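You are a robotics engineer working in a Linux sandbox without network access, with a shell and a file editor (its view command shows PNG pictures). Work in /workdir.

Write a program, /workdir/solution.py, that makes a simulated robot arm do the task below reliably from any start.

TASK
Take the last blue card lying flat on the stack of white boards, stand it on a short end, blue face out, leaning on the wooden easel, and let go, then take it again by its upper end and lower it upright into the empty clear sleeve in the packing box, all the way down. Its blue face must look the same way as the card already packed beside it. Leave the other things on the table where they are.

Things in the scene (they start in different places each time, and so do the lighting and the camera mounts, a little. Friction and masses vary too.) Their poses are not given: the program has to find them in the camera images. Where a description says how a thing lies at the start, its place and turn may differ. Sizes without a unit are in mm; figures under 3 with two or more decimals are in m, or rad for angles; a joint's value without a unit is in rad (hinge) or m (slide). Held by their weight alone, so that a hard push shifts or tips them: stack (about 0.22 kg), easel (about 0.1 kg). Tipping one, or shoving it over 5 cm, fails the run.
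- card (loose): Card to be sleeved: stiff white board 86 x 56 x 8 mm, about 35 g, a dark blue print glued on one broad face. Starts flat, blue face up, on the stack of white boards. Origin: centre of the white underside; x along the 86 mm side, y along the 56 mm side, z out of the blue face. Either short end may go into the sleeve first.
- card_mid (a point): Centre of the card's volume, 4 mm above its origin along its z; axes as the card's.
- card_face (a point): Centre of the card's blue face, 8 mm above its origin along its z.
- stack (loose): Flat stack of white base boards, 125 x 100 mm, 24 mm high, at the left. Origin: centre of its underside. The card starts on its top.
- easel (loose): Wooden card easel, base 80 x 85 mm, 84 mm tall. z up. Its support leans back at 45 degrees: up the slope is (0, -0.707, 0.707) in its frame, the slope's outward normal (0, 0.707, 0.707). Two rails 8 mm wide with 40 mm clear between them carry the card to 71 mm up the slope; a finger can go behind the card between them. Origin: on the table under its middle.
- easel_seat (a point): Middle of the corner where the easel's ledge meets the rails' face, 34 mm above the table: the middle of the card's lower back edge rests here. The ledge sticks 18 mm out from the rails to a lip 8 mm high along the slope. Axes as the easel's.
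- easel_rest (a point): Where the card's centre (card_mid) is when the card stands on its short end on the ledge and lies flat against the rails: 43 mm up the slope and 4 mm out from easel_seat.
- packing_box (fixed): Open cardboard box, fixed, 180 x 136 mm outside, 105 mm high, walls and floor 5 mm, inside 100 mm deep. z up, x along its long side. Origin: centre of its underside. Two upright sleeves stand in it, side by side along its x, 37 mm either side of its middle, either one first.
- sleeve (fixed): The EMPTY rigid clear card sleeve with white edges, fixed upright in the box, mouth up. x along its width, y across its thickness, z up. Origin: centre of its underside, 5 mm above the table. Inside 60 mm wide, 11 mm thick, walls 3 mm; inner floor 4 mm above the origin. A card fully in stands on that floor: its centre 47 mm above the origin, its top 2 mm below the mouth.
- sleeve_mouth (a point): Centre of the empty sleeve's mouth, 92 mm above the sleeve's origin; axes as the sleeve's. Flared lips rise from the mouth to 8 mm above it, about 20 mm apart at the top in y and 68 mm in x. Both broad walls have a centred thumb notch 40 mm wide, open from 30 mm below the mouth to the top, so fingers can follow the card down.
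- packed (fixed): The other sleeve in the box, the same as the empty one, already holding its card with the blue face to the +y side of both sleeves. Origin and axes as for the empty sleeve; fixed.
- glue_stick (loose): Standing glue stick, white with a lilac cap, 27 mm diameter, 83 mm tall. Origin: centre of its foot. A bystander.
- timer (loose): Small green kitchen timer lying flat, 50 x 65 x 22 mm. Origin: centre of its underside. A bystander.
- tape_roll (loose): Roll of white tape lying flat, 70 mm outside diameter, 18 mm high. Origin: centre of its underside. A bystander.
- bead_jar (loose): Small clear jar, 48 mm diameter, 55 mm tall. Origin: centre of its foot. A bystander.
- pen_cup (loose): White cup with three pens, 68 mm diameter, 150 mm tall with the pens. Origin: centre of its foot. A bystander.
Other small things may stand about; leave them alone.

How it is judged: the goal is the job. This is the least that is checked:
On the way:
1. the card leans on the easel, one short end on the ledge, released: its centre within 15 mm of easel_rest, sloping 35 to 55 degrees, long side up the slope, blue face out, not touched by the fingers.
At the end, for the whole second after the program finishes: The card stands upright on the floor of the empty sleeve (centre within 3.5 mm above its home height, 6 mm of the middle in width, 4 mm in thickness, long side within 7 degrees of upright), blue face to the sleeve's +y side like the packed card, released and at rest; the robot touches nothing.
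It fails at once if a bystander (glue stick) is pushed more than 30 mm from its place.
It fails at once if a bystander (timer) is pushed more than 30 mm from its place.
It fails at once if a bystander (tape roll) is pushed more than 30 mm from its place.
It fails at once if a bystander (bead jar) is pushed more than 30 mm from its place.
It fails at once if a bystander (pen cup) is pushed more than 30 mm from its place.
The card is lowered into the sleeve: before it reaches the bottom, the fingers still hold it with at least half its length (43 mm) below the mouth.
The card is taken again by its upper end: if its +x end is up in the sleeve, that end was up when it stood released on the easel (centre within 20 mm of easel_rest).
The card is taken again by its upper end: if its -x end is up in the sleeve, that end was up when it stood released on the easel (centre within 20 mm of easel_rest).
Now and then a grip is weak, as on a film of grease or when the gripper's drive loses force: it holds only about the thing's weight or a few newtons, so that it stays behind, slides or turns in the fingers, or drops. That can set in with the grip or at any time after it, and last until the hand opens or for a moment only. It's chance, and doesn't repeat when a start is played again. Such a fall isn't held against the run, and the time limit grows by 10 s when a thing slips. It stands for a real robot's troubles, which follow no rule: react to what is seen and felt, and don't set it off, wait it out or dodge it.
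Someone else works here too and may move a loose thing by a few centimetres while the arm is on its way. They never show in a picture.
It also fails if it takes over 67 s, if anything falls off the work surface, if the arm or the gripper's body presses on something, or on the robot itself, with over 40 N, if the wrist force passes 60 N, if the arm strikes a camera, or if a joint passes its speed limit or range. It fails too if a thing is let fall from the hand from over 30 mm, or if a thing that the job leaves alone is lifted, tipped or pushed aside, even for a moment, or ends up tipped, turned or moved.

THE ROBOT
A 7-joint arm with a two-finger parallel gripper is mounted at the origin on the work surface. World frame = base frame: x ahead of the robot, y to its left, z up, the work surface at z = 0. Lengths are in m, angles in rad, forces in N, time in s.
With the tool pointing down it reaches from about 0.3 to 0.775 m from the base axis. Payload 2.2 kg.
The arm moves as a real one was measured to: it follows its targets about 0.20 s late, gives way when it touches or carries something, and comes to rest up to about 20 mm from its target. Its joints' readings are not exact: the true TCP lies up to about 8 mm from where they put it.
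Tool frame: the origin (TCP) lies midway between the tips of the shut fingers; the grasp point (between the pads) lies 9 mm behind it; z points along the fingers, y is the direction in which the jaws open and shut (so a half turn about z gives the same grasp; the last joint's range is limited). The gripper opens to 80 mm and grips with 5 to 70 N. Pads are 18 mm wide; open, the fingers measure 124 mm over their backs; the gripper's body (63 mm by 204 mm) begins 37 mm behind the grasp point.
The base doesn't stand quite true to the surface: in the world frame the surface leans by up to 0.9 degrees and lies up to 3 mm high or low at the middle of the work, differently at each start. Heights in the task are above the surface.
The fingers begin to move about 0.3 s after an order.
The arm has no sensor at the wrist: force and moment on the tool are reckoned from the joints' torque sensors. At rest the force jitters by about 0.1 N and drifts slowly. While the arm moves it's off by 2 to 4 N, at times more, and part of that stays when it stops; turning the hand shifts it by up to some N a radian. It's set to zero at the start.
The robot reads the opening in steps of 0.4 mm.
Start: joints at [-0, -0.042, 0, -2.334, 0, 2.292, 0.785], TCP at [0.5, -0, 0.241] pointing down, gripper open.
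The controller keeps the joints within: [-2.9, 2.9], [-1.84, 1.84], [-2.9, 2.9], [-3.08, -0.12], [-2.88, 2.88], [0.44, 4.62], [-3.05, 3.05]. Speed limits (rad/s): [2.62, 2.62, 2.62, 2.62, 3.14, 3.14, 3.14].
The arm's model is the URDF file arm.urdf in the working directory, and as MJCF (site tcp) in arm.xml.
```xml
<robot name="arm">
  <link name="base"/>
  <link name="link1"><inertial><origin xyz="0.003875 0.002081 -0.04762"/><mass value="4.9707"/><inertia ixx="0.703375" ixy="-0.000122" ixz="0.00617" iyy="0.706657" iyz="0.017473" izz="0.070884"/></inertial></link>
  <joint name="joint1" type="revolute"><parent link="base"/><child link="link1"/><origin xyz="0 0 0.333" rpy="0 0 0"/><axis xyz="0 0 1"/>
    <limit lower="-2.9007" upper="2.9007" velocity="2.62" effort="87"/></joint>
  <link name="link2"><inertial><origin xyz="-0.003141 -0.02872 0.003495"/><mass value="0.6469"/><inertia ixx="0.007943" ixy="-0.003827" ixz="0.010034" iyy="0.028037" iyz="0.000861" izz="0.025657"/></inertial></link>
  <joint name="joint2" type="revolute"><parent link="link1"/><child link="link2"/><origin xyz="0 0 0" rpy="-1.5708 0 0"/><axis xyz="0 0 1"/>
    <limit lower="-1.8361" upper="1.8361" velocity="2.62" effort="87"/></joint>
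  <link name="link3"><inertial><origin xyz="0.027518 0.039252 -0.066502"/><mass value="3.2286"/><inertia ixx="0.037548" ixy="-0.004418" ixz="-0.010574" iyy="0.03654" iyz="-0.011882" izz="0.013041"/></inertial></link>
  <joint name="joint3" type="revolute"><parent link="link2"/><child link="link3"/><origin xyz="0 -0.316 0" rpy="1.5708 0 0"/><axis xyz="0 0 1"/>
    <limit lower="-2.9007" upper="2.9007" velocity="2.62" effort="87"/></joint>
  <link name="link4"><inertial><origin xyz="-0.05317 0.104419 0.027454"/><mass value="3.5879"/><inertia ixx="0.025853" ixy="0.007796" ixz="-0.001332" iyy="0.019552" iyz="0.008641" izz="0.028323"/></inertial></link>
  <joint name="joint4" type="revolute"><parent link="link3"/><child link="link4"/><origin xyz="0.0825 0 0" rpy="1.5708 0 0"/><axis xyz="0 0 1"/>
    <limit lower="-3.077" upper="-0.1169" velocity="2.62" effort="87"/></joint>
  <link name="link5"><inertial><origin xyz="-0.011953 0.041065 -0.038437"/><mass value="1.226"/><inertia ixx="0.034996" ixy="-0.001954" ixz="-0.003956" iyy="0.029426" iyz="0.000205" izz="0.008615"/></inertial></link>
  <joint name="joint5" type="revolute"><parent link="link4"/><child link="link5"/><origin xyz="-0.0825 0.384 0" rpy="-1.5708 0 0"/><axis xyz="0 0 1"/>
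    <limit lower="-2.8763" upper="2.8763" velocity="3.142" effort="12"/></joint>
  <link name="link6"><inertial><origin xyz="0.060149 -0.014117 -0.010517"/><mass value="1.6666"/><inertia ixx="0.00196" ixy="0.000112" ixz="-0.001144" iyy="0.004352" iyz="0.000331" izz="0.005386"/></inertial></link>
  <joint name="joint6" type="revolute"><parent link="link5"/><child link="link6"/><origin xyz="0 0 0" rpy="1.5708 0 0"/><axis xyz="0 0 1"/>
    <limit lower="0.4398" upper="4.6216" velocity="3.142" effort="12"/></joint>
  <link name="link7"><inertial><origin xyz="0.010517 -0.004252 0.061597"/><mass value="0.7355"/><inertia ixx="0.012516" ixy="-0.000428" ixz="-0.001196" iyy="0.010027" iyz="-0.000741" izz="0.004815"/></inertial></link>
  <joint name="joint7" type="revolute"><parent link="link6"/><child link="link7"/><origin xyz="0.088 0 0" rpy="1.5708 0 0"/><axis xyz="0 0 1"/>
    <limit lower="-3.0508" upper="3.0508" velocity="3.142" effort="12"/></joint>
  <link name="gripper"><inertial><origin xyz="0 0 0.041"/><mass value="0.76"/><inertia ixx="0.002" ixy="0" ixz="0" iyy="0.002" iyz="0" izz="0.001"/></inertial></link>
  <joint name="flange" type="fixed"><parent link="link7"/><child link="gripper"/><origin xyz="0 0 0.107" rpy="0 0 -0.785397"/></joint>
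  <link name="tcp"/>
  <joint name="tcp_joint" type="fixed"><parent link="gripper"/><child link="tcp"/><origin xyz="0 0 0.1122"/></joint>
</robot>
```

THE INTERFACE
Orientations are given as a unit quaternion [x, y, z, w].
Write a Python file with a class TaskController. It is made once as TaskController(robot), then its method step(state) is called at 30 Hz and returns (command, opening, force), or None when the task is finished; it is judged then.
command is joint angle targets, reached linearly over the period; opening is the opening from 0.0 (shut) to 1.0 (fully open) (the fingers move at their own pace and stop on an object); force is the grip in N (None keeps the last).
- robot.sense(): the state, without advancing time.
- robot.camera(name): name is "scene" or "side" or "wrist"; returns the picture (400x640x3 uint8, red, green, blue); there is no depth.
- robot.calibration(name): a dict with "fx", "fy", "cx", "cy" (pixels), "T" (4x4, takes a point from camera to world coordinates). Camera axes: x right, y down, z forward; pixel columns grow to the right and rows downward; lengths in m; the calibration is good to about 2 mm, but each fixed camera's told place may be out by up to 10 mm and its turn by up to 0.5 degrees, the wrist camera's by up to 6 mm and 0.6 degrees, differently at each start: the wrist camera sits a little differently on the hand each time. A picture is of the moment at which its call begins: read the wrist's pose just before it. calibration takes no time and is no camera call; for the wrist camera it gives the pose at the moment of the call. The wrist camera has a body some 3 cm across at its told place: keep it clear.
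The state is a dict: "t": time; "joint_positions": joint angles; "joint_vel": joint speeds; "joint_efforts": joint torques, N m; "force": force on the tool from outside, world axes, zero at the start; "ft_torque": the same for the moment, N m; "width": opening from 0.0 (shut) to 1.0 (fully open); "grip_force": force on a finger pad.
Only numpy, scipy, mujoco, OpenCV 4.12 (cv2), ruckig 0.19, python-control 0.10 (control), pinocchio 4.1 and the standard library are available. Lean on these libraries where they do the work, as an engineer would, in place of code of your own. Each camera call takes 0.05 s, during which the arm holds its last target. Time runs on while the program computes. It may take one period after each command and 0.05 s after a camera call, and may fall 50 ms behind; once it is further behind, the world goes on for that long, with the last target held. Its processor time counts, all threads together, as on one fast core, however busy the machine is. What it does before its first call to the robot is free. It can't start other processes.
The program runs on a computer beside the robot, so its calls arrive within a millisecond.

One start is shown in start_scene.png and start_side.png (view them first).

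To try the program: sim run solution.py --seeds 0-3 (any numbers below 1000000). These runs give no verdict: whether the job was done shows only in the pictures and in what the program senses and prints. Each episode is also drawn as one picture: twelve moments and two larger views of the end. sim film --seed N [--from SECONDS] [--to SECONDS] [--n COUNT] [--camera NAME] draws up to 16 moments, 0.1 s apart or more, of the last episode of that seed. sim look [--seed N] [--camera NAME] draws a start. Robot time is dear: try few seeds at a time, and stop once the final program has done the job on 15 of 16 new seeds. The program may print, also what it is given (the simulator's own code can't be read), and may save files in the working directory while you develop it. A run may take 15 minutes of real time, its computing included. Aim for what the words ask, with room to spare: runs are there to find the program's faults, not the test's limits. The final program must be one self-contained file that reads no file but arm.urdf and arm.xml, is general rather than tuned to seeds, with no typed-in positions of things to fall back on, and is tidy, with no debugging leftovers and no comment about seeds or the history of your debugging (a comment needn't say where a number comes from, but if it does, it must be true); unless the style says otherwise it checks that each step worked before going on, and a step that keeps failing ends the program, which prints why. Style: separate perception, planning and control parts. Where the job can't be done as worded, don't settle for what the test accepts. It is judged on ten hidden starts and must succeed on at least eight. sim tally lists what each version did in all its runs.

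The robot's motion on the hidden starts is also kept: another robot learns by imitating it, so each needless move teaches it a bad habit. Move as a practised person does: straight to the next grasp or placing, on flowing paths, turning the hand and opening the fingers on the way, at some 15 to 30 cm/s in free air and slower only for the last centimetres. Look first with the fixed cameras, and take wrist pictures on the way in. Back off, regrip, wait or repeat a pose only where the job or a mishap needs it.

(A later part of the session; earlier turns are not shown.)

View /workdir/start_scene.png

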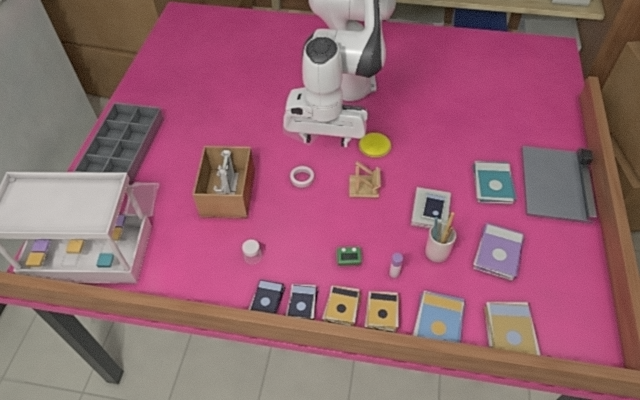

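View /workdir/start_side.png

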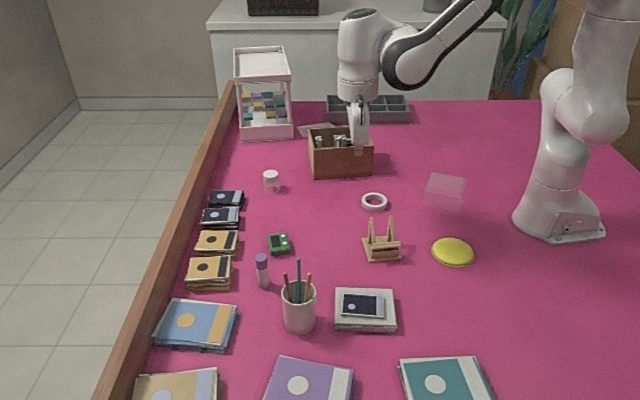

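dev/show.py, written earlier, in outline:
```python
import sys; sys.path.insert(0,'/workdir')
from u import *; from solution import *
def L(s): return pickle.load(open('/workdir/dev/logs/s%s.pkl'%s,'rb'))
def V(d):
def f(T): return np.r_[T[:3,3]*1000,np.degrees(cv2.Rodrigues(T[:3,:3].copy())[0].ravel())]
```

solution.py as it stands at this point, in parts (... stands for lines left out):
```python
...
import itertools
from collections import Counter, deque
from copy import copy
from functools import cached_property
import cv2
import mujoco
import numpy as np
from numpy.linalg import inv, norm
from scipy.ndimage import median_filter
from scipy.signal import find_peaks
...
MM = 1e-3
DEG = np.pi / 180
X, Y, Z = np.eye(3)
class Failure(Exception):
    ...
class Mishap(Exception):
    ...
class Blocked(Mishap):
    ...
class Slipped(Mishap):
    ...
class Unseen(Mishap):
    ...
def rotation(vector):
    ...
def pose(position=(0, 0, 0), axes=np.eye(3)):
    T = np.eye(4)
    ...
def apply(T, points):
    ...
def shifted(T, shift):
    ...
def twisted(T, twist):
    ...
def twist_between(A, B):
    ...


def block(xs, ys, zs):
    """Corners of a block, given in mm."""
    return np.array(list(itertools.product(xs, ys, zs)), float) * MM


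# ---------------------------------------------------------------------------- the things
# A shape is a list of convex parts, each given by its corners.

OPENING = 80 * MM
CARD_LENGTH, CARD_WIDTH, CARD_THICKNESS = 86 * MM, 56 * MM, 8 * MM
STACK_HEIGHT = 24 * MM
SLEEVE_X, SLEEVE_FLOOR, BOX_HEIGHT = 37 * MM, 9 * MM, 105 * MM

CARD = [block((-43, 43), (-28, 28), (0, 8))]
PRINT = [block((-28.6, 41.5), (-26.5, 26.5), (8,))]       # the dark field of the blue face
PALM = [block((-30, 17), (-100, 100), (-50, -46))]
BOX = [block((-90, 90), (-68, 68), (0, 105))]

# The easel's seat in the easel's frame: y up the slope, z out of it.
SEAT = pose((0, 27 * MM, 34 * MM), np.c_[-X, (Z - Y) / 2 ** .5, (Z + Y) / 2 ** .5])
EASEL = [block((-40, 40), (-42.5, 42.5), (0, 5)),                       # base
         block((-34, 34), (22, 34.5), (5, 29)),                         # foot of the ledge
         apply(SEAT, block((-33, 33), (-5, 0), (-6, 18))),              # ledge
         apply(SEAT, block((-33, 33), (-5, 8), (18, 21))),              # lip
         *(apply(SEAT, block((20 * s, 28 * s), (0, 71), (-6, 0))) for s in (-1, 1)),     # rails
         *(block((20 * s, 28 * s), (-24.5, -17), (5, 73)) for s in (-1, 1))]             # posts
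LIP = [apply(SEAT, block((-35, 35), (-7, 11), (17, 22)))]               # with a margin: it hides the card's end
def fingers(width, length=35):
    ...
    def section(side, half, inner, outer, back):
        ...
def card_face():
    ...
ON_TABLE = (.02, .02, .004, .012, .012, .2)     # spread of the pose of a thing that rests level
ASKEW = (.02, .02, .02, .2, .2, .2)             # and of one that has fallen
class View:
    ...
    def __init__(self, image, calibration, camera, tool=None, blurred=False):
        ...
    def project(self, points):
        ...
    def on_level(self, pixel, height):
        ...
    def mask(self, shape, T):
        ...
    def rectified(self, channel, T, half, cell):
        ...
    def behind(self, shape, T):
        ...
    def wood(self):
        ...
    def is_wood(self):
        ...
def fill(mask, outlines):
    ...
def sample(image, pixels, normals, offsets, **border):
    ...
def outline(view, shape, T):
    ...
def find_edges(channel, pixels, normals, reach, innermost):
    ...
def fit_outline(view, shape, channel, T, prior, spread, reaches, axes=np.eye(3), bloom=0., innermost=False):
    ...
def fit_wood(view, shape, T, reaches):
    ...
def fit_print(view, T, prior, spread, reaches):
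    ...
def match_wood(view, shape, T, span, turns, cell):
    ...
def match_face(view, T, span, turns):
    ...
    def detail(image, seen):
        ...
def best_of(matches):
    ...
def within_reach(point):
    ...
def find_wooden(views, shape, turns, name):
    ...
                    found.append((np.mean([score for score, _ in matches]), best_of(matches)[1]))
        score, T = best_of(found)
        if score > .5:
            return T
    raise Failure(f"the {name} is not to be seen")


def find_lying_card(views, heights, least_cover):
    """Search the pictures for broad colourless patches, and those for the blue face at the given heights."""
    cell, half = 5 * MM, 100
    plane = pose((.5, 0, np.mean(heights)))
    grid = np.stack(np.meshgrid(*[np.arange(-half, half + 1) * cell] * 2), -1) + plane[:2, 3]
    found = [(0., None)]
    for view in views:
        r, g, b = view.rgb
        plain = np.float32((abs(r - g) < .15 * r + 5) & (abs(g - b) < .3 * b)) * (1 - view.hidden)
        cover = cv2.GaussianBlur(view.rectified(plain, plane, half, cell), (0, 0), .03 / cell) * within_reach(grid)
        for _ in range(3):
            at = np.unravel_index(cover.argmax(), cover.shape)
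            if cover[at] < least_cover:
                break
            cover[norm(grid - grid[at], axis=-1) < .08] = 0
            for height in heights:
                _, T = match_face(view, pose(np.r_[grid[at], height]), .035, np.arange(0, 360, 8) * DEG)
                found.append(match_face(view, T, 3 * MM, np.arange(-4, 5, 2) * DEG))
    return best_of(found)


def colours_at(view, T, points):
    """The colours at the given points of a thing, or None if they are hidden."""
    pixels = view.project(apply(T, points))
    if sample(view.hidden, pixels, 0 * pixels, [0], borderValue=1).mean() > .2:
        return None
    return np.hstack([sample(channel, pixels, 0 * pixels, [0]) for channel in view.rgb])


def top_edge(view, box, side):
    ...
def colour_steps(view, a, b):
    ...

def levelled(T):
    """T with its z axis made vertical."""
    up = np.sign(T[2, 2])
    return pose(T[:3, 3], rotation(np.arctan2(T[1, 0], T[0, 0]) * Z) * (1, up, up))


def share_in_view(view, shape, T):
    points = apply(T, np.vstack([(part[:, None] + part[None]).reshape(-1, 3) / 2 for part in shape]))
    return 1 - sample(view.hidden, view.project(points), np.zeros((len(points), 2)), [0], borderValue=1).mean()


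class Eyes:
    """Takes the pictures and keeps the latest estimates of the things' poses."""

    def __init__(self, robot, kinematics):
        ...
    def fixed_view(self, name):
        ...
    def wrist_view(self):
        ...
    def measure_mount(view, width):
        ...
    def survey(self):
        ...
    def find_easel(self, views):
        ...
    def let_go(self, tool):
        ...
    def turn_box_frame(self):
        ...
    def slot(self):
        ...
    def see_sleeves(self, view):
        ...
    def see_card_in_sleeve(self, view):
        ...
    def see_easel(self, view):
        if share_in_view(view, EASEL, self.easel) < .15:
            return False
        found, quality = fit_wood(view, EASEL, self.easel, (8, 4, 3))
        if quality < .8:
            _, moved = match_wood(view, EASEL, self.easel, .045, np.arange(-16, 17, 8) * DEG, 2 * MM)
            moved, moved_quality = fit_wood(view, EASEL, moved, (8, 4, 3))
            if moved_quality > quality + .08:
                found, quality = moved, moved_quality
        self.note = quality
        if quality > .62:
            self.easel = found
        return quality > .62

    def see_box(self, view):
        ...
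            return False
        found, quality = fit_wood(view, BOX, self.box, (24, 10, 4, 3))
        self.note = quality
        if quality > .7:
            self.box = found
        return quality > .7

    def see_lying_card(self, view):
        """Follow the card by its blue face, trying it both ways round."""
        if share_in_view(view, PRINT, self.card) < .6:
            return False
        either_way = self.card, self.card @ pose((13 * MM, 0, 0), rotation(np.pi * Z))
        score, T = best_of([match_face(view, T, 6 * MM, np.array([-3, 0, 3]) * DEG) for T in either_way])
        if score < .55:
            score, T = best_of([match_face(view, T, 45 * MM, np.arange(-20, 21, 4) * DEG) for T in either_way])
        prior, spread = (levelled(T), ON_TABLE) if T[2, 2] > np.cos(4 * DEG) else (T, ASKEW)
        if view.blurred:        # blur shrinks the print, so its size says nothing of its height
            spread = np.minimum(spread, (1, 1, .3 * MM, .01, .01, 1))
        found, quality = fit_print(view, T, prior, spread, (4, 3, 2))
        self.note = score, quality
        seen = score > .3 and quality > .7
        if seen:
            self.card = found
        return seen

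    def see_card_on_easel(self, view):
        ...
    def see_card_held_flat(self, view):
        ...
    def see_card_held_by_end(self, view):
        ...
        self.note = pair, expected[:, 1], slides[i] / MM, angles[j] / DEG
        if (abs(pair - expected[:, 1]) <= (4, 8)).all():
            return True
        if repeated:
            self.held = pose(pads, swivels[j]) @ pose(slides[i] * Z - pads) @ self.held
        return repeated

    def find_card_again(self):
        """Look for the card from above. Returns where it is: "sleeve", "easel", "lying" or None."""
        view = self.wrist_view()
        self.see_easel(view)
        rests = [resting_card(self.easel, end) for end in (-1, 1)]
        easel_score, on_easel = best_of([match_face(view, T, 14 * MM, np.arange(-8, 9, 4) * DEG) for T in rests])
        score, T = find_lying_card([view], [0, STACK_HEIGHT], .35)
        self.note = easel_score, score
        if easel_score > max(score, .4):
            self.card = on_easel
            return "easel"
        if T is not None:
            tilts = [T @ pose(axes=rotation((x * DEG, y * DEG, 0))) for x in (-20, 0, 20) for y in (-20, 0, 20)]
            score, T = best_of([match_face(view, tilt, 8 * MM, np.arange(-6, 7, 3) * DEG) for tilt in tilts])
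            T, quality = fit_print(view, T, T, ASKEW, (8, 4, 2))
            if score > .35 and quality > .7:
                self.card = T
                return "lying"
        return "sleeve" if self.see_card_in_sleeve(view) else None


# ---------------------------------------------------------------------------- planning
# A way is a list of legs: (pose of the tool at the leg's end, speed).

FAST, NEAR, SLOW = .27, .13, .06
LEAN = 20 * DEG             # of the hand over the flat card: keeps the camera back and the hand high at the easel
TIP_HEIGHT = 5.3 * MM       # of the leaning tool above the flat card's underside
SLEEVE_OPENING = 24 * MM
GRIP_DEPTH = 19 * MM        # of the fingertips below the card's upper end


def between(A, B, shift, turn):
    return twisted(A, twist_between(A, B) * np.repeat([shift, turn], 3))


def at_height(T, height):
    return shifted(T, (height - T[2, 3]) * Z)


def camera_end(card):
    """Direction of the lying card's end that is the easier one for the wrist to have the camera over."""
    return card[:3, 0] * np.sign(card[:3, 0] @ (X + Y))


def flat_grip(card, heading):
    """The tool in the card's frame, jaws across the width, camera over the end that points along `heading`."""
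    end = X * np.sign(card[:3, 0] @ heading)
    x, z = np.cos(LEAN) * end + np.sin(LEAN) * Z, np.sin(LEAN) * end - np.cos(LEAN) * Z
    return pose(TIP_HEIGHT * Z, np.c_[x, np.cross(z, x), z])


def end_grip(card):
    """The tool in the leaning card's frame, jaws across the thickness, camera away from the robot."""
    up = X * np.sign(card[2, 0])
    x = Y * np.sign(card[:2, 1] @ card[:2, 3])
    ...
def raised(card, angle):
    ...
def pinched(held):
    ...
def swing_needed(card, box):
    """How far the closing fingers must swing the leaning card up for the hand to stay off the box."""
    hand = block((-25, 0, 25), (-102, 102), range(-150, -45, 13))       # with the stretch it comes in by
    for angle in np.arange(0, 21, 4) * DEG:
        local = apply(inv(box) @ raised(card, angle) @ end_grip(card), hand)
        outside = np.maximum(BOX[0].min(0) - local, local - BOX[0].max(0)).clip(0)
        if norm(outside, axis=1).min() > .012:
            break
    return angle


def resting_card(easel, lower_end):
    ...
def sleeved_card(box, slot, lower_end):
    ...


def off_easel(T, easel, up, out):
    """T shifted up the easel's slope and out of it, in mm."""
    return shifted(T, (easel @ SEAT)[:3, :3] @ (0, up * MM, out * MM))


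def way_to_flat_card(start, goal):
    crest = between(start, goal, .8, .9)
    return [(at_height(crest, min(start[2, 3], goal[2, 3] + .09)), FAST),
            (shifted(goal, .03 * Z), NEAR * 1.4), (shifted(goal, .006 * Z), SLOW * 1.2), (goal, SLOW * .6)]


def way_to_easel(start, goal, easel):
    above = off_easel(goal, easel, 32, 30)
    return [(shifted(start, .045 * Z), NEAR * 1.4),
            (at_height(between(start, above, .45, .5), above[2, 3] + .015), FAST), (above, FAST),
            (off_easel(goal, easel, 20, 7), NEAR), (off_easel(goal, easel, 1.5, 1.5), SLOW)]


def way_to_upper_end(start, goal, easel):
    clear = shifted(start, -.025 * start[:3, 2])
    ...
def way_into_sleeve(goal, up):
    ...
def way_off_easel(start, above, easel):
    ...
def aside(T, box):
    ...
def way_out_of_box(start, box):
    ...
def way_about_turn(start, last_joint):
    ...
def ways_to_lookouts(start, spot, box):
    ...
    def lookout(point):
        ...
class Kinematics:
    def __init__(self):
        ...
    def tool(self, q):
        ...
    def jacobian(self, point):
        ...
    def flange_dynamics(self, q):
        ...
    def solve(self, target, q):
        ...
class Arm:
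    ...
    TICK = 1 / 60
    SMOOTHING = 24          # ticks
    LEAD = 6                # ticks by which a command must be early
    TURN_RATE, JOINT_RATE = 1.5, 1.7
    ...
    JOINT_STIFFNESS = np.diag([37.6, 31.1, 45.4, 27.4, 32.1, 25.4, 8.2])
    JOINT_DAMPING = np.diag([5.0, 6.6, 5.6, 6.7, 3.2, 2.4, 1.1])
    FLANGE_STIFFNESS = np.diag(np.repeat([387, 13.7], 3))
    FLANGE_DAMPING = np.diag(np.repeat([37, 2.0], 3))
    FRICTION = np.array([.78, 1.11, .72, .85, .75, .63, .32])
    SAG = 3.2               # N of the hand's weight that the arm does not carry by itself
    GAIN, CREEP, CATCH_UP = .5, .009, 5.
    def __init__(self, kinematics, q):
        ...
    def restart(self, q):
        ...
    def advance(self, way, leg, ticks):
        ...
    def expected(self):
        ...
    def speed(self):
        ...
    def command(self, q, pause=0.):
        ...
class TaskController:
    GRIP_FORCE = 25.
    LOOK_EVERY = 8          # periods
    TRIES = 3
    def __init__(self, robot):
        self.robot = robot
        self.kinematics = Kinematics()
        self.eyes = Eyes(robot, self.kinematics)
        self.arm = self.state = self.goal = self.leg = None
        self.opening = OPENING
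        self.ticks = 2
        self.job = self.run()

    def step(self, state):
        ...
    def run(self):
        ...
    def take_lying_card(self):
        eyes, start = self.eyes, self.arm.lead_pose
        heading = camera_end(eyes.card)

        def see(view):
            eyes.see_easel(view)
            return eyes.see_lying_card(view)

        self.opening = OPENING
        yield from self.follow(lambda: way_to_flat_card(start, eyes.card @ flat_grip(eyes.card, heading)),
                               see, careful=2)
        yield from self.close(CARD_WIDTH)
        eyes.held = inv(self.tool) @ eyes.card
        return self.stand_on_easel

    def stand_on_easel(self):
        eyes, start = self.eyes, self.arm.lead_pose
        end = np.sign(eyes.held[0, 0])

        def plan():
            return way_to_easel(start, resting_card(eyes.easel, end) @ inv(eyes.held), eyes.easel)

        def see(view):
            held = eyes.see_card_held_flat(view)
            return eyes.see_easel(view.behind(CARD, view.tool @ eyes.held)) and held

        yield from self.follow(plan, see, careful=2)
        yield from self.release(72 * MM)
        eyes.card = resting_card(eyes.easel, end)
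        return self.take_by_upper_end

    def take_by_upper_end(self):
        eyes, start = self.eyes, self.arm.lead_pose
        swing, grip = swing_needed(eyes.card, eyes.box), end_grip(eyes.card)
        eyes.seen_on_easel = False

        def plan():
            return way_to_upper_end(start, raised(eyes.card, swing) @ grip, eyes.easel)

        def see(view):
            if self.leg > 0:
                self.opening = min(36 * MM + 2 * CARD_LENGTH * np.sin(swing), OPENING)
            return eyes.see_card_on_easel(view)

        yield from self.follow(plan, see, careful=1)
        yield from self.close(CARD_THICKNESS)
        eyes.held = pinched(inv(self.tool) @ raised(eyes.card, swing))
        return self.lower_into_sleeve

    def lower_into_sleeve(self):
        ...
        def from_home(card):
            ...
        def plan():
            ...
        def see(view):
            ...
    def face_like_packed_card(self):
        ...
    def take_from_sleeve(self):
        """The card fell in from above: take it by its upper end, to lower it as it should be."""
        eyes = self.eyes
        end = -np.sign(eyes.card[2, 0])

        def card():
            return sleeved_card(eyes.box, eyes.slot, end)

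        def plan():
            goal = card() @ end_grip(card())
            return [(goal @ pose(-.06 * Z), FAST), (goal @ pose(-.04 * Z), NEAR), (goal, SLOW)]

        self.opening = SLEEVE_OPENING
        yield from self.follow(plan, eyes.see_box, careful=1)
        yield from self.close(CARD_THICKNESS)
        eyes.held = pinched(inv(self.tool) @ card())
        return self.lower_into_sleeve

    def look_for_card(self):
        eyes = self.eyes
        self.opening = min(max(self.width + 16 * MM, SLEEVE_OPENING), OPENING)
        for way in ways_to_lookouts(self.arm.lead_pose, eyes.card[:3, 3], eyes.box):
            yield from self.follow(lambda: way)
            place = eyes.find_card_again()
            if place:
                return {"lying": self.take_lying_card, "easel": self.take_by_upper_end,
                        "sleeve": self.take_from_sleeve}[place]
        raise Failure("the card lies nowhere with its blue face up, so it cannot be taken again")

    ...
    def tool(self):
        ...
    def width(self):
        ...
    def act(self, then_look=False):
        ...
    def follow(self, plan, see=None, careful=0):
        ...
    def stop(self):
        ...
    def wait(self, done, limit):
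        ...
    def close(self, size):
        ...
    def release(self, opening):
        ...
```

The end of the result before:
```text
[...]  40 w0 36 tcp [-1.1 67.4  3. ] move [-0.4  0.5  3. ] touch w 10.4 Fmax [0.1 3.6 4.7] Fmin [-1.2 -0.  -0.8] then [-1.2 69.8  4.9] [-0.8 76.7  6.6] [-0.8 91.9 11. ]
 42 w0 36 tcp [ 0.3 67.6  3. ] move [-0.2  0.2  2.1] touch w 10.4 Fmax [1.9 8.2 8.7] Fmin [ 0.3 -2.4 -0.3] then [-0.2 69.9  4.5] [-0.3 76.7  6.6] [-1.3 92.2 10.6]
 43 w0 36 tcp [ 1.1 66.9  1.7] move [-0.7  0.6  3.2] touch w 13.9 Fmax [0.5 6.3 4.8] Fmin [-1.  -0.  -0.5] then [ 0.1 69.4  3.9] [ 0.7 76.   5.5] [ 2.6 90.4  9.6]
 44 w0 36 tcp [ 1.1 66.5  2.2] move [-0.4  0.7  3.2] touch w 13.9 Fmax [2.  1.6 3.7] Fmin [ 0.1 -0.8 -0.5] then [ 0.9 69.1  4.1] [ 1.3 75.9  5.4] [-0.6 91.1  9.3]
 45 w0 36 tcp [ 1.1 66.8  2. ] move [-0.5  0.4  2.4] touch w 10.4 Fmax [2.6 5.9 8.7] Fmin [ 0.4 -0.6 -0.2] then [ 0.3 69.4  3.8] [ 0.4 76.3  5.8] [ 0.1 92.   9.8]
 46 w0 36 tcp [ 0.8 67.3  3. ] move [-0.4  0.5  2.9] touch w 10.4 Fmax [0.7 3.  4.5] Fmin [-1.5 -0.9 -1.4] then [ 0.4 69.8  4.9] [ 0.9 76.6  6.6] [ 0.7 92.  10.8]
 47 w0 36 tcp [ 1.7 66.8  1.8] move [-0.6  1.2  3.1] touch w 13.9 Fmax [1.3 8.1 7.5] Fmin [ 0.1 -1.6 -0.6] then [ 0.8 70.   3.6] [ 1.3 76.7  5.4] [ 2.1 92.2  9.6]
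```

```bash
cd /workdir && cp solution.py dev/v8.py && python - <<'E'
s=open('solution.py').read()
def R(a,b,n=1):
    global s
    assert s.count(a)==n,(a,s.count(a)); s=s.replace(a,b)
R('TIP_HEIGHT = 5.3 * MM       # of the leaning tool above the flat card\'s underside',
  'TIP_HEIGHT = 7 * MM         # of the leaning tool above the flat card\'s underside: the fingertips just clear the stack')
R('''BOX = [block((-90, 90), (-68, 68), (0, 105))]
''','''HAND = [block((-32, 32), (-102, 102), (-115, -46)),       # the open gripper and the wrist, in the tool frame
        block((-10, 10), (-62, 62), (-46, -20)), block((-10, 10), (-55, 55), (-20, 0)),
        block((-50, 50), (-50, 50), (-220, -115))]
BOX = [block((-90, 90), (-68, 68), (0, 105))]
''')
R('''def between(A, B, shift, turn):
    return twisted(A, twist_between(A, B) * np.repeat([shift, turn], 3))
''','''def bearing(tool):
    """The angle at which the camera's side of the hand points, counted on through the last joint's range."""
    return (np.arctan2(tool[1, 0], tool[0, 0]) + 135 * DEG) % (2 * np.pi) - 135 * DEG


def between(A, B, shift, turn):
    """A tool pose that has made the given shares of the shift and the turn from A to B."""
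    twist, spin = twist_between(A, B), bearing(B) - bearing(A)
    if abs(spin) > np.pi / 2 and twist[5] * spin < 0:       # the last joint has to go the long way round
        twist[3:] *= 1 - 2 * np.pi / norm(twist[3:])
    return twisted(A, twist * np.repeat([shift, turn], 3))
''')
R('''def camera_end(card):
    """Direction of the lying card's end that is the easier one for the wrist to have the camera over."""
    return card[:3, 0] * np.sign(card[:3, 0] @ (X + Y))


def flat_grip(card, heading):
    """The tool in the card's frame, jaws across the width, camera over the end that points along `heading`."""
    end = X * np.sign(card[:3, 0] @ heading)
    x, z = np.cos(LEAN) * end + np.sin(LEAN) * Z, np.sin(LEAN) * end - np.cos(LEAN) * Z
    return pose(TIP_HEIGHT * Z, np.c_[x, np.cross(z, x), z])
''','''def room(blocks, tool, points):
    """Least distance from the points to blocks that are aligned with the tool's axes."""
    local = apply(inv(tool), points)
    return min(norm(np.maximum(b.min(0) - local, local - b.max(0)).clip(0), axis=1).min() for b in blocks)


def box_points(box):
    return apply(box, block(range(-90, 91, 10), np.linspace(-68, 68, 15), (45, 65, 85, 105)))


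def flat_grip(card, heading, offset):
    """The tool in the card's frame, jaws across the width, camera over the end that points along `heading`."""
    end = X * np.sign(card[:3, 0] @ heading)
    x, z = np.cos(LEAN) * end + np.sin(LEAN) * Z, np.sin(LEAN) * end - np.cos(LEAN) * Z
    return pose(TIP_HEIGHT * Z + offset * end, np.c_[x, np.cross(z, x), z])


def choose_flat_grip(card, box, easel, mount):
    """Heading and offset of the handiest grip on the lying card that leaves the hand and its camera room."""
    hand = HAND + [mount[:3, 3] + block(*[(-18, 18)] * 3)]
    things = np.r_[box_points(box), apply(easel, points_in(EASEL))]
    handy = card[:3, 0] * np.sign(card[:3, 0] @ (X + Y))

    def merit(grip):
        tool = card @ flat_grip(card, *grip)
        possible = -tool[2, 2] > np.cos(45 * DEG) and -115 * DEG < bearing(tool) < 170 * DEG
        return possible * min(room(hand, tool, things), 8 * MM)

    grip = max(itertools.product((handy, -handy), np.array([0, -12, 12, -24, 24]) * MM), key=merit)
    if not merit(grip):
        raise Failure("the card lies where the hand has no room to take it")
    return grip
''')
R('''    """How far the closing fingers must swing the leaning card up for the hand to stay off the box."""
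    hand = block((-25, 0, 25), (-102, 102), range(-150, -45, 13))       # with the stretch it comes in by
    for angle in np.arange(0, 21, 4) * DEG:
        local = apply(inv(box) @ raised(card, angle) @ end_grip(card), hand)
        outside = np.maximum(BOX[0].min(0) - local, local - BOX[0].max(0)).clip(0)
        if norm(outside, axis=1).min() > .012:
            break
''','''    """How far the closing fingers are to swing the leaning card up.

    Always a little, so that they never press it on the easel; more if the hand would come near the box.
    """
    swept = [block((-25, 25), (-102, 102), (-150, -46))]        # the gripper's body on its way in
    for angle in np.arange(4, 21, 4) * DEG:
        if room(swept, raised(card, angle) @ end_grip(card), box_points(box)) > .012:
            break
''')
R('''def way_to_flat_card(start, goal):
    crest = between(start, goal, .8, .9)
    return [(at_height(crest, min(start[2, 3], goal[2, 3] + .09)), FAST),
            (shifted(goal, .03 * Z), NEAR * 1.4), (shifted(goal, .006 * Z), SLOW * 1.2), (goal, SLOW * .6)]


def way_to_easel(start, goal, easel):
    above = off_easel(goal, easel, 32, 30)
    return [(shifted(start, .045 * Z), NEAR * 1.4),
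''','''def way_to_flat_card(start, goal, steep):
    crest = (at_height(between(start, goal, 1, .9), OVER_ALL) if steep else
             at_height(between(start, goal, .8, .9), min(start[2, 3], goal[2, 3] + .09)))
    return [(crest, FAST), (shifted(goal, .03 * Z), NEAR * 1.4), (shifted(goal, .006 * Z), SLOW * 1.2),
            (goal, SLOW * .6)]


def way_to_easel(start, goal, easel, steep):
    above = off_easel(goal, easel, 32, 30)
    return [(at_height(start, OVER_ALL) if steep else shifted(start, .045 * Z), NEAR * 1.4),
''')
R('''GRIP_DEPTH = 19 * MM ''','''OVER_ALL = 135 * MM         # height at which the tool clears the box and the easel
GRIP_DEPTH = 19 * MM ''')
R('''def share_in_view(view, shape, T):
    points = apply(T, np.vstack([(part[:, None] + part[None]).reshape(-1, 3) / 2 for part in shape]))
''','''def share_in_view(view, shape, T):
    points = apply(T, points_in(shape))
''')
R('''# ---------------------------------------------------------------------------- the things''','''def points_in(shape):
    """The corners of a shape's parts and the points midway between them."""
    return np.vstack([(part[:, None] + part[None]).reshape(-1, 3) / 2 for part in shape])


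# ---------------------------------------------------------------------------- the things''')
R('''        heading = camera_end(eyes.card)

        def see(view):''','''        grip = choose_flat_grip(eyes.card, eyes.box, eyes.easel, eyes.mount)

        def plan():
            return way_to_flat_card(start, eyes.card @ flat_grip(eyes.card, *grip), self.fallen)

        def see(view):''')
R('''        yield from self.follow(lambda: way_to_flat_card(start, eyes.card @ flat_grip(eyes.card, heading)),
                               see, careful=2)
''','''        yield from self.follow(plan, see, careful=2)
        self.opening = 0.
        if (yield from self.wait(lambda: self.state["grip_force"] > .1, .25)):
            self.goal = shifted(self.goal, 2 * MM * Z)      # a fingertip rests on the stack and would drag it along
''')
R("@ inv(eyes.held), eyes.easel)","@ inv(eyes.held), eyes.easel, self.fallen)")
R('''        self.ticks = 2
        self.job''','''        self.fallen = False     # a card that has fallen may lie close to anything
        self.ticks = 2
        self.job''')
R('''        eyes = self.eyes
        self.opening = min(max''','''        eyes, self.fallen = self.eyes, True
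        self.opening = min(max''')
R('''        eyes.seen_on_easel = False

''','''
''')
R("        eyes.card = resting_card(eyes.easel, end)\n","        eyes.card, eyes.seen_on_easel = resting_card(eyes.easel, end), False\n")
R("            self.card = on_easel\n","            self.card, self.seen_on_easel = on_easel, True\n")
R("self.easel, .045, np.arange(-16, 17, 8)","self.easel, .06, np.arange(-16, 17, 8)")
open('solution.py','w').write(s)
E
cat > dev/g1.py <<'E'
from show import *
import solution as so
for s in list(range(7,31))+list(range(40,48)):
    G=L(s); C=G['calls']; v=G['views'][2]; mount=inv(v['tool'])@v['camera']
    ly=[c for c in C if c['n']=='see_lying_card' and c['r']]
    box=[c['box'] for c in C if c['box'] is not None][-1]
    for c in ([next(c for c in ly[::-1] if G['views'][c['v']]['t']<3.5)]+([ly[-1]] if s in(40,42,45,46) else [])):
        card=c['card']; hand=HAND+[mount[:3,3]+block(*[(-18,18)]*3)]
        handy=card[:3,0]*np.sign(card[:3,0]@(X+Y)); things=np.r_[box_points(box),apply(c['easel'],points_in(EASEL))]
        print(s,f(card)[[0,1,2,5]],np.array([room(hand,card@flat_grip(card,h,o*MM),things)*1000 for h in(handy,-handy) for o in(0,-12,12,-24,24)]),'%.0f'%np.degrees(bearing(card@flat_grip(card,handy,0))))
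print(f(mount))
G=L(41); save([d['image'] for d in G['views'][-3:]]+[L(44)['views'][-1]['image']],2)
E
OMP_NUM_THREADS=1 python dev/g1.py
```

View /workdir/dev/v.png

```text
7 [516.4 264.6  28.5 175.7] [106.4 107.6 105.4 108.8 104.7 108.9 109.4 107.9 110.3 107.1] -4
8 [474.1 316.7  24.7   6.7] [ 85.5  83.6  87.7  80.1  91.4  99.  101.   97.  104.1  94.1] 7
9 [483.4 296.6  24.   27.2] [ 90.9  83.8  98.8  77.7 107.  116.5 123.6 110.2 131.5 102.1] 27
10 [494.  269.6  29.   10.2] [21.3 25.3 17.3 29.3 13.5 19.2 17.3 16.3 20.2 13.6] 10
11 [480.2 226.   19.4 145. ] [ 96.9 107.8  86.4 118.9  76.3  61.2  50.8  71.8  41.   82.7] -35
12 [430.  274.   21.3 -16. ] [105.3 112.1  99.3 119.7  87.9  75.4  64.1  84.1  52.9  91.7] -16
13 [562.6 361.4  27.6 -20.8] [158.  160.6 156.2 164.  155.1 150.9 151.5 151.2 152.2 152.4] -21
14 [510.1 207.2  22.3   9.2] [11.4  9.2 11.8 13.3  8.3 20.9 24.9 17.  28.9 13.2] 9
15 [510.5 273.   23.6 -14.7] [27.5 31.3 23.9 35.2 20.4 20.2 24.3 16.1 27.5 12.2] -15
16 [ 510.1  289.4   25.7 -167.5] [107.1 104.4 111.  103.1 113.5 120.  123.4 117.6 126.3 114.5] 13
17 [505.6 280.3  28.9   2. ] [152.7 152.7 153.7 153.3 155.5 160.4 161.5 159.  163.2 157.5] 2
18 [470.5 271.3  24.7 -12.8] [ 91.6 102.5  81.1 113.6  71.   54.8  43.9  65.8  33.9  76.9] -13
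19 [500.8 309.9  25.8 -12.9] [120.  121.5 118.6 123.8 117.4 114.4 114.3 115.1 115.1 114.4] -13
20 [434.3 204.2  21.8   8.1] [14.7 20.8 13.  29.7 12.7 11.2 10.6  7.6  8.9 13.9] 8
21 [588.2 310.9  24.3 152.4] [172.5 176.2 169.6 180.6 167.5 163.3 162.6 164.9 162.7 167.4] -28
22 [524.8 309.1  21.8  16.7] [39.1 32.5 43.9 29.5 47.7 61.7 67.7 57.2 70.6 54.3] 17
23 [486.5 281.5  23.7 -13. ] [44.6 50.7 40.9 58.6 37.8 28.  22.6 25.5 22.4 27.2] -13
24 [421.6 216.7  25.3 -10.7] [104.3 115.5  93.4 126.8  82.8  68.7  58.   79.4  47.5  90.3] -11
25 [489.5 220.1  24.2  -0.7] [54.1 56.5 51.9 59.1 50.  56.3 58.9 53.9 61.6 51.7] -1
26 [490.3 259.2  20.3   2.7] [ 98.3  99.5  97.3 100.8  96.5 101.2 102.6  99.8 104.7  98.6] 3
27 [534.5 311.2  28.8 -14.8] [37.2 39.3 35.6 41.9 32.6 43.5 46.4 40.8 49.8 37.9] -15
28 [515.1 308.7  27.    5.7] [60.6 63.2 58.2 65.7 56.  43.8 45.  45.5 47.  50.2] 6
29 [425.2 226.9  19.9  -7.9] [60.8 71.7 50.4 83.  40.9 23.3 12.2 34.5  5.7 45.7] -8
30 [454.7 265.3  18.9  -8.7] [70.6 72.5 69.  74.5 67.1 57.5 55.8 61.4 56.6 61.3] -9
40 [512.9 285.1  24.8 -21.7] [82.  88.6 76.7 96.2 73.1 62.7 62.1 65.6 57.8 70.4] -22
40 [512.2 285.7  25.  -22. ] [83.9 90.7 78.5 98.4 74.6 63.9 62.9 67.1 59.2 72.2] -22
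41 [577.  321.   23.    8.1] [142.3 141.2 144.3 141.2 147.3 153.1 157.4 149.7 162.5 147.1] 8
42 [459.7 218.7  28.3  14. ] [22.3 17.7 19.6 19.4 18.9 28.3 31.7 25.1 35.3 22.2] 14
42 [468.9 158.3  27.8  54.5] [ 8.2  0.   7.9  0.  12.2 18.9 30.1  7.6 41.5  0. ] 55
43 [492.3 238.9  25.    1.3] [24.5 27.4 22.  30.5 18.7 13.7 17.8  9.7 21.9 10.4] 1
44 [464.3 250.   17.8   5.3] [83.9 90.5 78.6 98.1 74.9 65.6 64.8 68.5 65.7 73.3] 5
45 [482.3 266.9  27.6  15.6] [66.7 64.5 65.9 64.5 66.4 76.5 80.  74.3 85.  72.2] 16
45 [ 541.9 -196.4    0.8   88.8] [0. 0. 0. 0. 0. 0. 0. 0. 3. 0.] 89
46 [493.7 177.4  22.7   9. ] [ 9.3 13.4  7.8 17.5 12.1 16.  19.4 12.9 23.1 12.6] 9
46 [ 458.7 -192.2    0.4  112.1] [ 0.   0.   0.   0.   0.   2.7 11.2  0.  22.7  0. ] 112
47 [517.7 315.5  20.    2.6] [122.7 123.9 121.7 125.2 120.8 121.  122.  120.2 123.1 119.6] 3
[ 80.5   3.4 -95.7 -17.5 -17.6  88.7]
```

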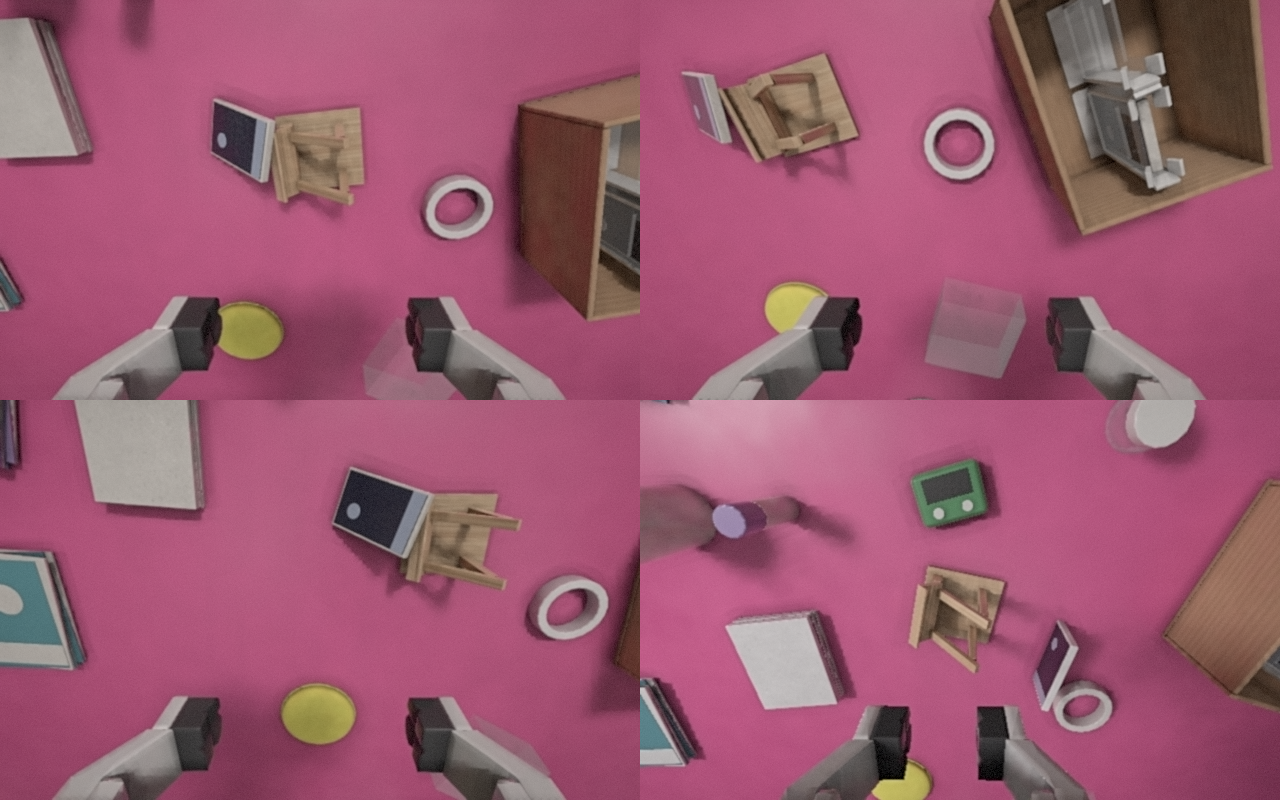

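```bash
cd /workdir && python - <<'E'
s=open('solution.py').read()
def R(a,b,n=1):
    global s
    assert s.count(a)==n,(a,s.count(a)); s=s.replace(a,b)
a=s.index('def find_lying_card'); b=s.index('def colours_at')
s=s[:a]+'''def plain_patches(view, height, least_cover):
    """Where on the given level the picture's three broadest colourless patches lie."""
    cell, half = 5 * MM, 100
    plane = pose((.5, 0, height))
    grid = np.stack(np.meshgrid(*[np.arange(-half, half + 1) * cell] * 2), -1) + plane[:2, 3]
    r, g, b = view.rgb
    plain = np.float32((abs(r - g) < .15 * r + 5) & (abs(g - b) < .3 * b)) * (1 - view.hidden)
    cover = cv2.GaussianBlur(view.rectified(plain, plane, half, cell), (0, 0), .03 / cell) * within_reach(grid)
    for _ in range(3):
        at = np.unravel_index(cover.argmax(), cover.shape)
        if cover[at] >= least_cover:
            yield grid[at]
        cover[norm(grid - grid[at], axis=-1) < .08] = 0


def find_lying_card(views, heights, least_cover):
    """Score and pose of the best match of a blue face lying level at one of the given heights."""
    found = [(0., None)]
    for view in views:
        for spot, height in itertools.product(plain_patches(view, np.mean(heights), least_cover), heights):
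            _, T = match_face(view, pose(np.r_[spot, height]), .035, np.arange(0, 360, 8) * DEG)
            found.append(match_face(view, T, 3 * MM, np.arange(-4, 5, 2) * DEG))
    return best_of(found)


def find_propped_card(view):
    """Score and pose of the best match of a blue face with one end on the table and the other raised."""
    found = [(0., None)]
    for spot, turn in itertools.product(plain_patches(view, .025, .3), np.arange(0, 360, 10) * DEG):
        T = pose(np.r_[spot, .022], rotation(turn * Z) @ rotation(30 * DEG * Y))
        found.append(match_face(view, T, .025, [0, np.pi]))
    return best_of(found)


'''+s[b:]
a=s.index('        score, T = find_lying_card([view], [0'); b=s.index('        return "sleeve" if')
s=s[:a]+'''        guesses = find_lying_card([view], [0, STACK_HEIGHT], .35), find_propped_card(view)
        self.note = easel_score, guesses[0][0], guesses[1][0]
        if easel_score > max(guesses[0][0], .4):
            self.card, self.seen_on_easel = on_easel, True
            return "easel"
        tilts = [T @ pose(axes=rotation((x * DEG, y * DEG, 0)))
                 for _, T in guesses if T is not None for x in (-15, 0, 15) for y in (-15, 0, 15)]
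        if tilts:
            score, T = best_of([match_face(view, tilt, 8 * MM, np.arange(-6, 7, 3) * DEG) for tilt in tilts])
            T, quality = fit_print(view, T, T, ASKEW, (8, 4, 2))
            self.note += score, quality
            if score > .35 and quality > .7:
                self.card = T
                return "lying"
'''+s[b:]
R('''def flat_grip(card, heading, offset):''','''def handy_end(card):
    """Direction of the lying card's end that is the easier one for the wrist to have the camera over."""
    return card[:3, 0] * np.sign(card[:3, 0] @ (X + Y))


def flat_grip(card, heading, offset=0.):''')
R('''    handy = card[:3, 0] * np.sign(card[:3, 0] @ (X + Y))

''','''
''')
R('itertools.product((handy, -handy), np.array([0, -12, 12, -24, 24]) * MM)','itertools.product((handy_end(card), -handy_end(card)), np.array([0, -14, 14, -28]) * MM)')
R('grip on the lying card that leaves','grip on a fallen card that leaves')
R("        grip = choose_flat_grip(eyes.card, eyes.box, eyes.easel, eyes.mount)\n",
"        grip = choose_flat_grip(eyes.card, eyes.box, eyes.easel, eyes.mount) if self.fallen else (handy_end(eyes.card), 0)\n")
R("heading, offset=0.)","heading, offset)")
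open('solution.py','w').write(s)
E
cat > dev/g2.py <<'E'
from show import *
import time
ims=[]
for s in range(40,48):
    G=L(s)
    for c in G['calls']:
        if c['n']!='find_card_again': continue
        e=Eyes(None,None); e.__dict__.update(c['before']); v=V(G['views'][c['v']]); e.wrist_view=lambda:v; e.mount=inv(v.tool)@v.camera
        t=time.process_time(); r=e.find_card_again(); dt=time.process_time()-t
        g=None
        if r=='lying':
            try: g=choose_flat_grip(e.card,e.box,e.easel,e.mount)
            except Failure as x: g=x
        print(s,c['r'],r,e.note is not None and np.round(e.note,2).tolist(),f(e.card),'tilt %.0f'%np.degrees(np.arccos(e.card[2,2])),'%.2f'%dt,g)
E
OMP_NUM_THREADS=1 python dev/g2.py
```

```text
40 lying lying [0.29, 0.67, 0.54, 0.72, 1.0] [517.7 277.6  21.4  -9.1   2.8 -22.3] tilt 9 0.64 (array([ 0.9, -0.4, -0. ]), np.float64(0.0))
41 None None False [521.7  17.6 112.6 -38.2  33.4  92.3] tilt 45 0.63 None
41 None None [79.30000305175781, 60.689998626708984, 45.959999084472656] [521.7  17.6 112.6 -38.2  33.4  92.3] tilt 45 0.64 None
41 None None False [521.7  17.6 112.6 -38.2  33.4  92.3] tilt 45 0.64 None
42 lying lying [0.25, 0.76, 0.38, 0.76, 1.0] [473.  156.5  25.3  -2.9  -1.7  54.4] tilt 3 0.64 (array([0.6, 0.8, 0. ]), np.float64(0.0))
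43 easel easel [0.55, 0.34, 0.33] [510.6  80.7  61.  -43.   29.9 103.5] tilt 45 0.57 None
43 easel easel [0.62, 0.24, 0.3] [512.3  79.   65.2 -43.1  30.2 103.2] tilt 45 0.56 None
44 None None [123.76000213623047, 97.54000091552734, 78.93000030517578] [ 603.  -173.   178.6  -57.1   76.3   56.9] tilt 90 0.65 None
44 None None False [ 603.  -173.   178.6  -57.1   76.3   56.9] tilt 90 0.65 None
45 None None [90.47000122070312, 71.48999786376953, 55.61000061035156] [ 573.9 -242.1  174.1  -69.1   69.6   68.7] tilt 90 0.52 None
45 lying lying [0.16, 0.78, 0.29, 0.78, 1.0] [ 543.8 -202.2    1.2   -2.9    1.1   89.2] tilt 3 0.53 (array([-0., -1.,  0.]), np.float64(-0.028))
45 None None [90.97000122070312, 72.45999908447266, 56.5099983215332] [ 541.9 -196.1    0.6   -0.1    0.1   88.8] tilt 0 0.51 None
45 lying lying [0.17, 0.77, 0.33, 0.77, 1.0] [ 544.5 -202.6    1.3   -2.8    1.2   89.1] tilt 3 0.48 (array([-0., -1.,  0.]), np.float64(-0.028))
45 None None [90.61000061035156, 71.62000274658203, 55.790000915527344] [ 541.9 -196.3    0.6   -0.1    0.1   88.9] tilt 0 0.51 None
45 lying lying [0.17, 0.77, 0.33, 0.77, 1.0] [ 544.6 -202.4    1.5   -2.9    1.    89.1] tilt 3 0.48 (array([-0., -1.,  0.]), np.float64(-0.028))
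46 None None [80.95999908447266, 62.2599983215332, 48.849998474121094] [ 484.6 -327.   170.2  -77.    65.3   75.4] tilt 91 0.63 None
46 lying lying [0.19, 0.77, 0.31, 0.77, 1.0] [ 462.7 -196.2    0.4   -3.4   -0.2  112. ] tilt 3 0.64 (array([ 0.4, -0.9,  0. ]), np.float64(-0.014))
46 None None [85.12000274658203, 67.12000274658203, 56.290000915527344] [ 458.7 -192.5    0.4   -0.4    0.2  112.2] tilt 0 0.63 None
46 lying lying [0.24, 0.74, 0.34, 0.74, 1.0] [ 463.8 -196.6    0.9   -3.5    0.   112.2] tilt 3 0.62 (array([ 0.4, -0.9,  0. ]), np.float64(-0.014))
46 None None [85.55999755859375, 70.19999694824219, 56.150001525878906] [ 458.7 -192.2    0.4   -0.5    0.3  112.1] tilt 1 0.64 None
46 lying lying [0.23, 0.75, 0.34, 0.75, 1.0] [ 463.8 -196.6    0.8   -3.5    0.   112.2] tilt 3 0.63 (array([ 0.4, -0.9,  0. ]), np.float64(-0.014))
47 sleeve sleeve [196.27000427246094, 191.22000122070312, 190.27999877929688] [ 489.8 -334.7  131.2  -68.    70.8   67.6] tilt 91 0.63 None
```

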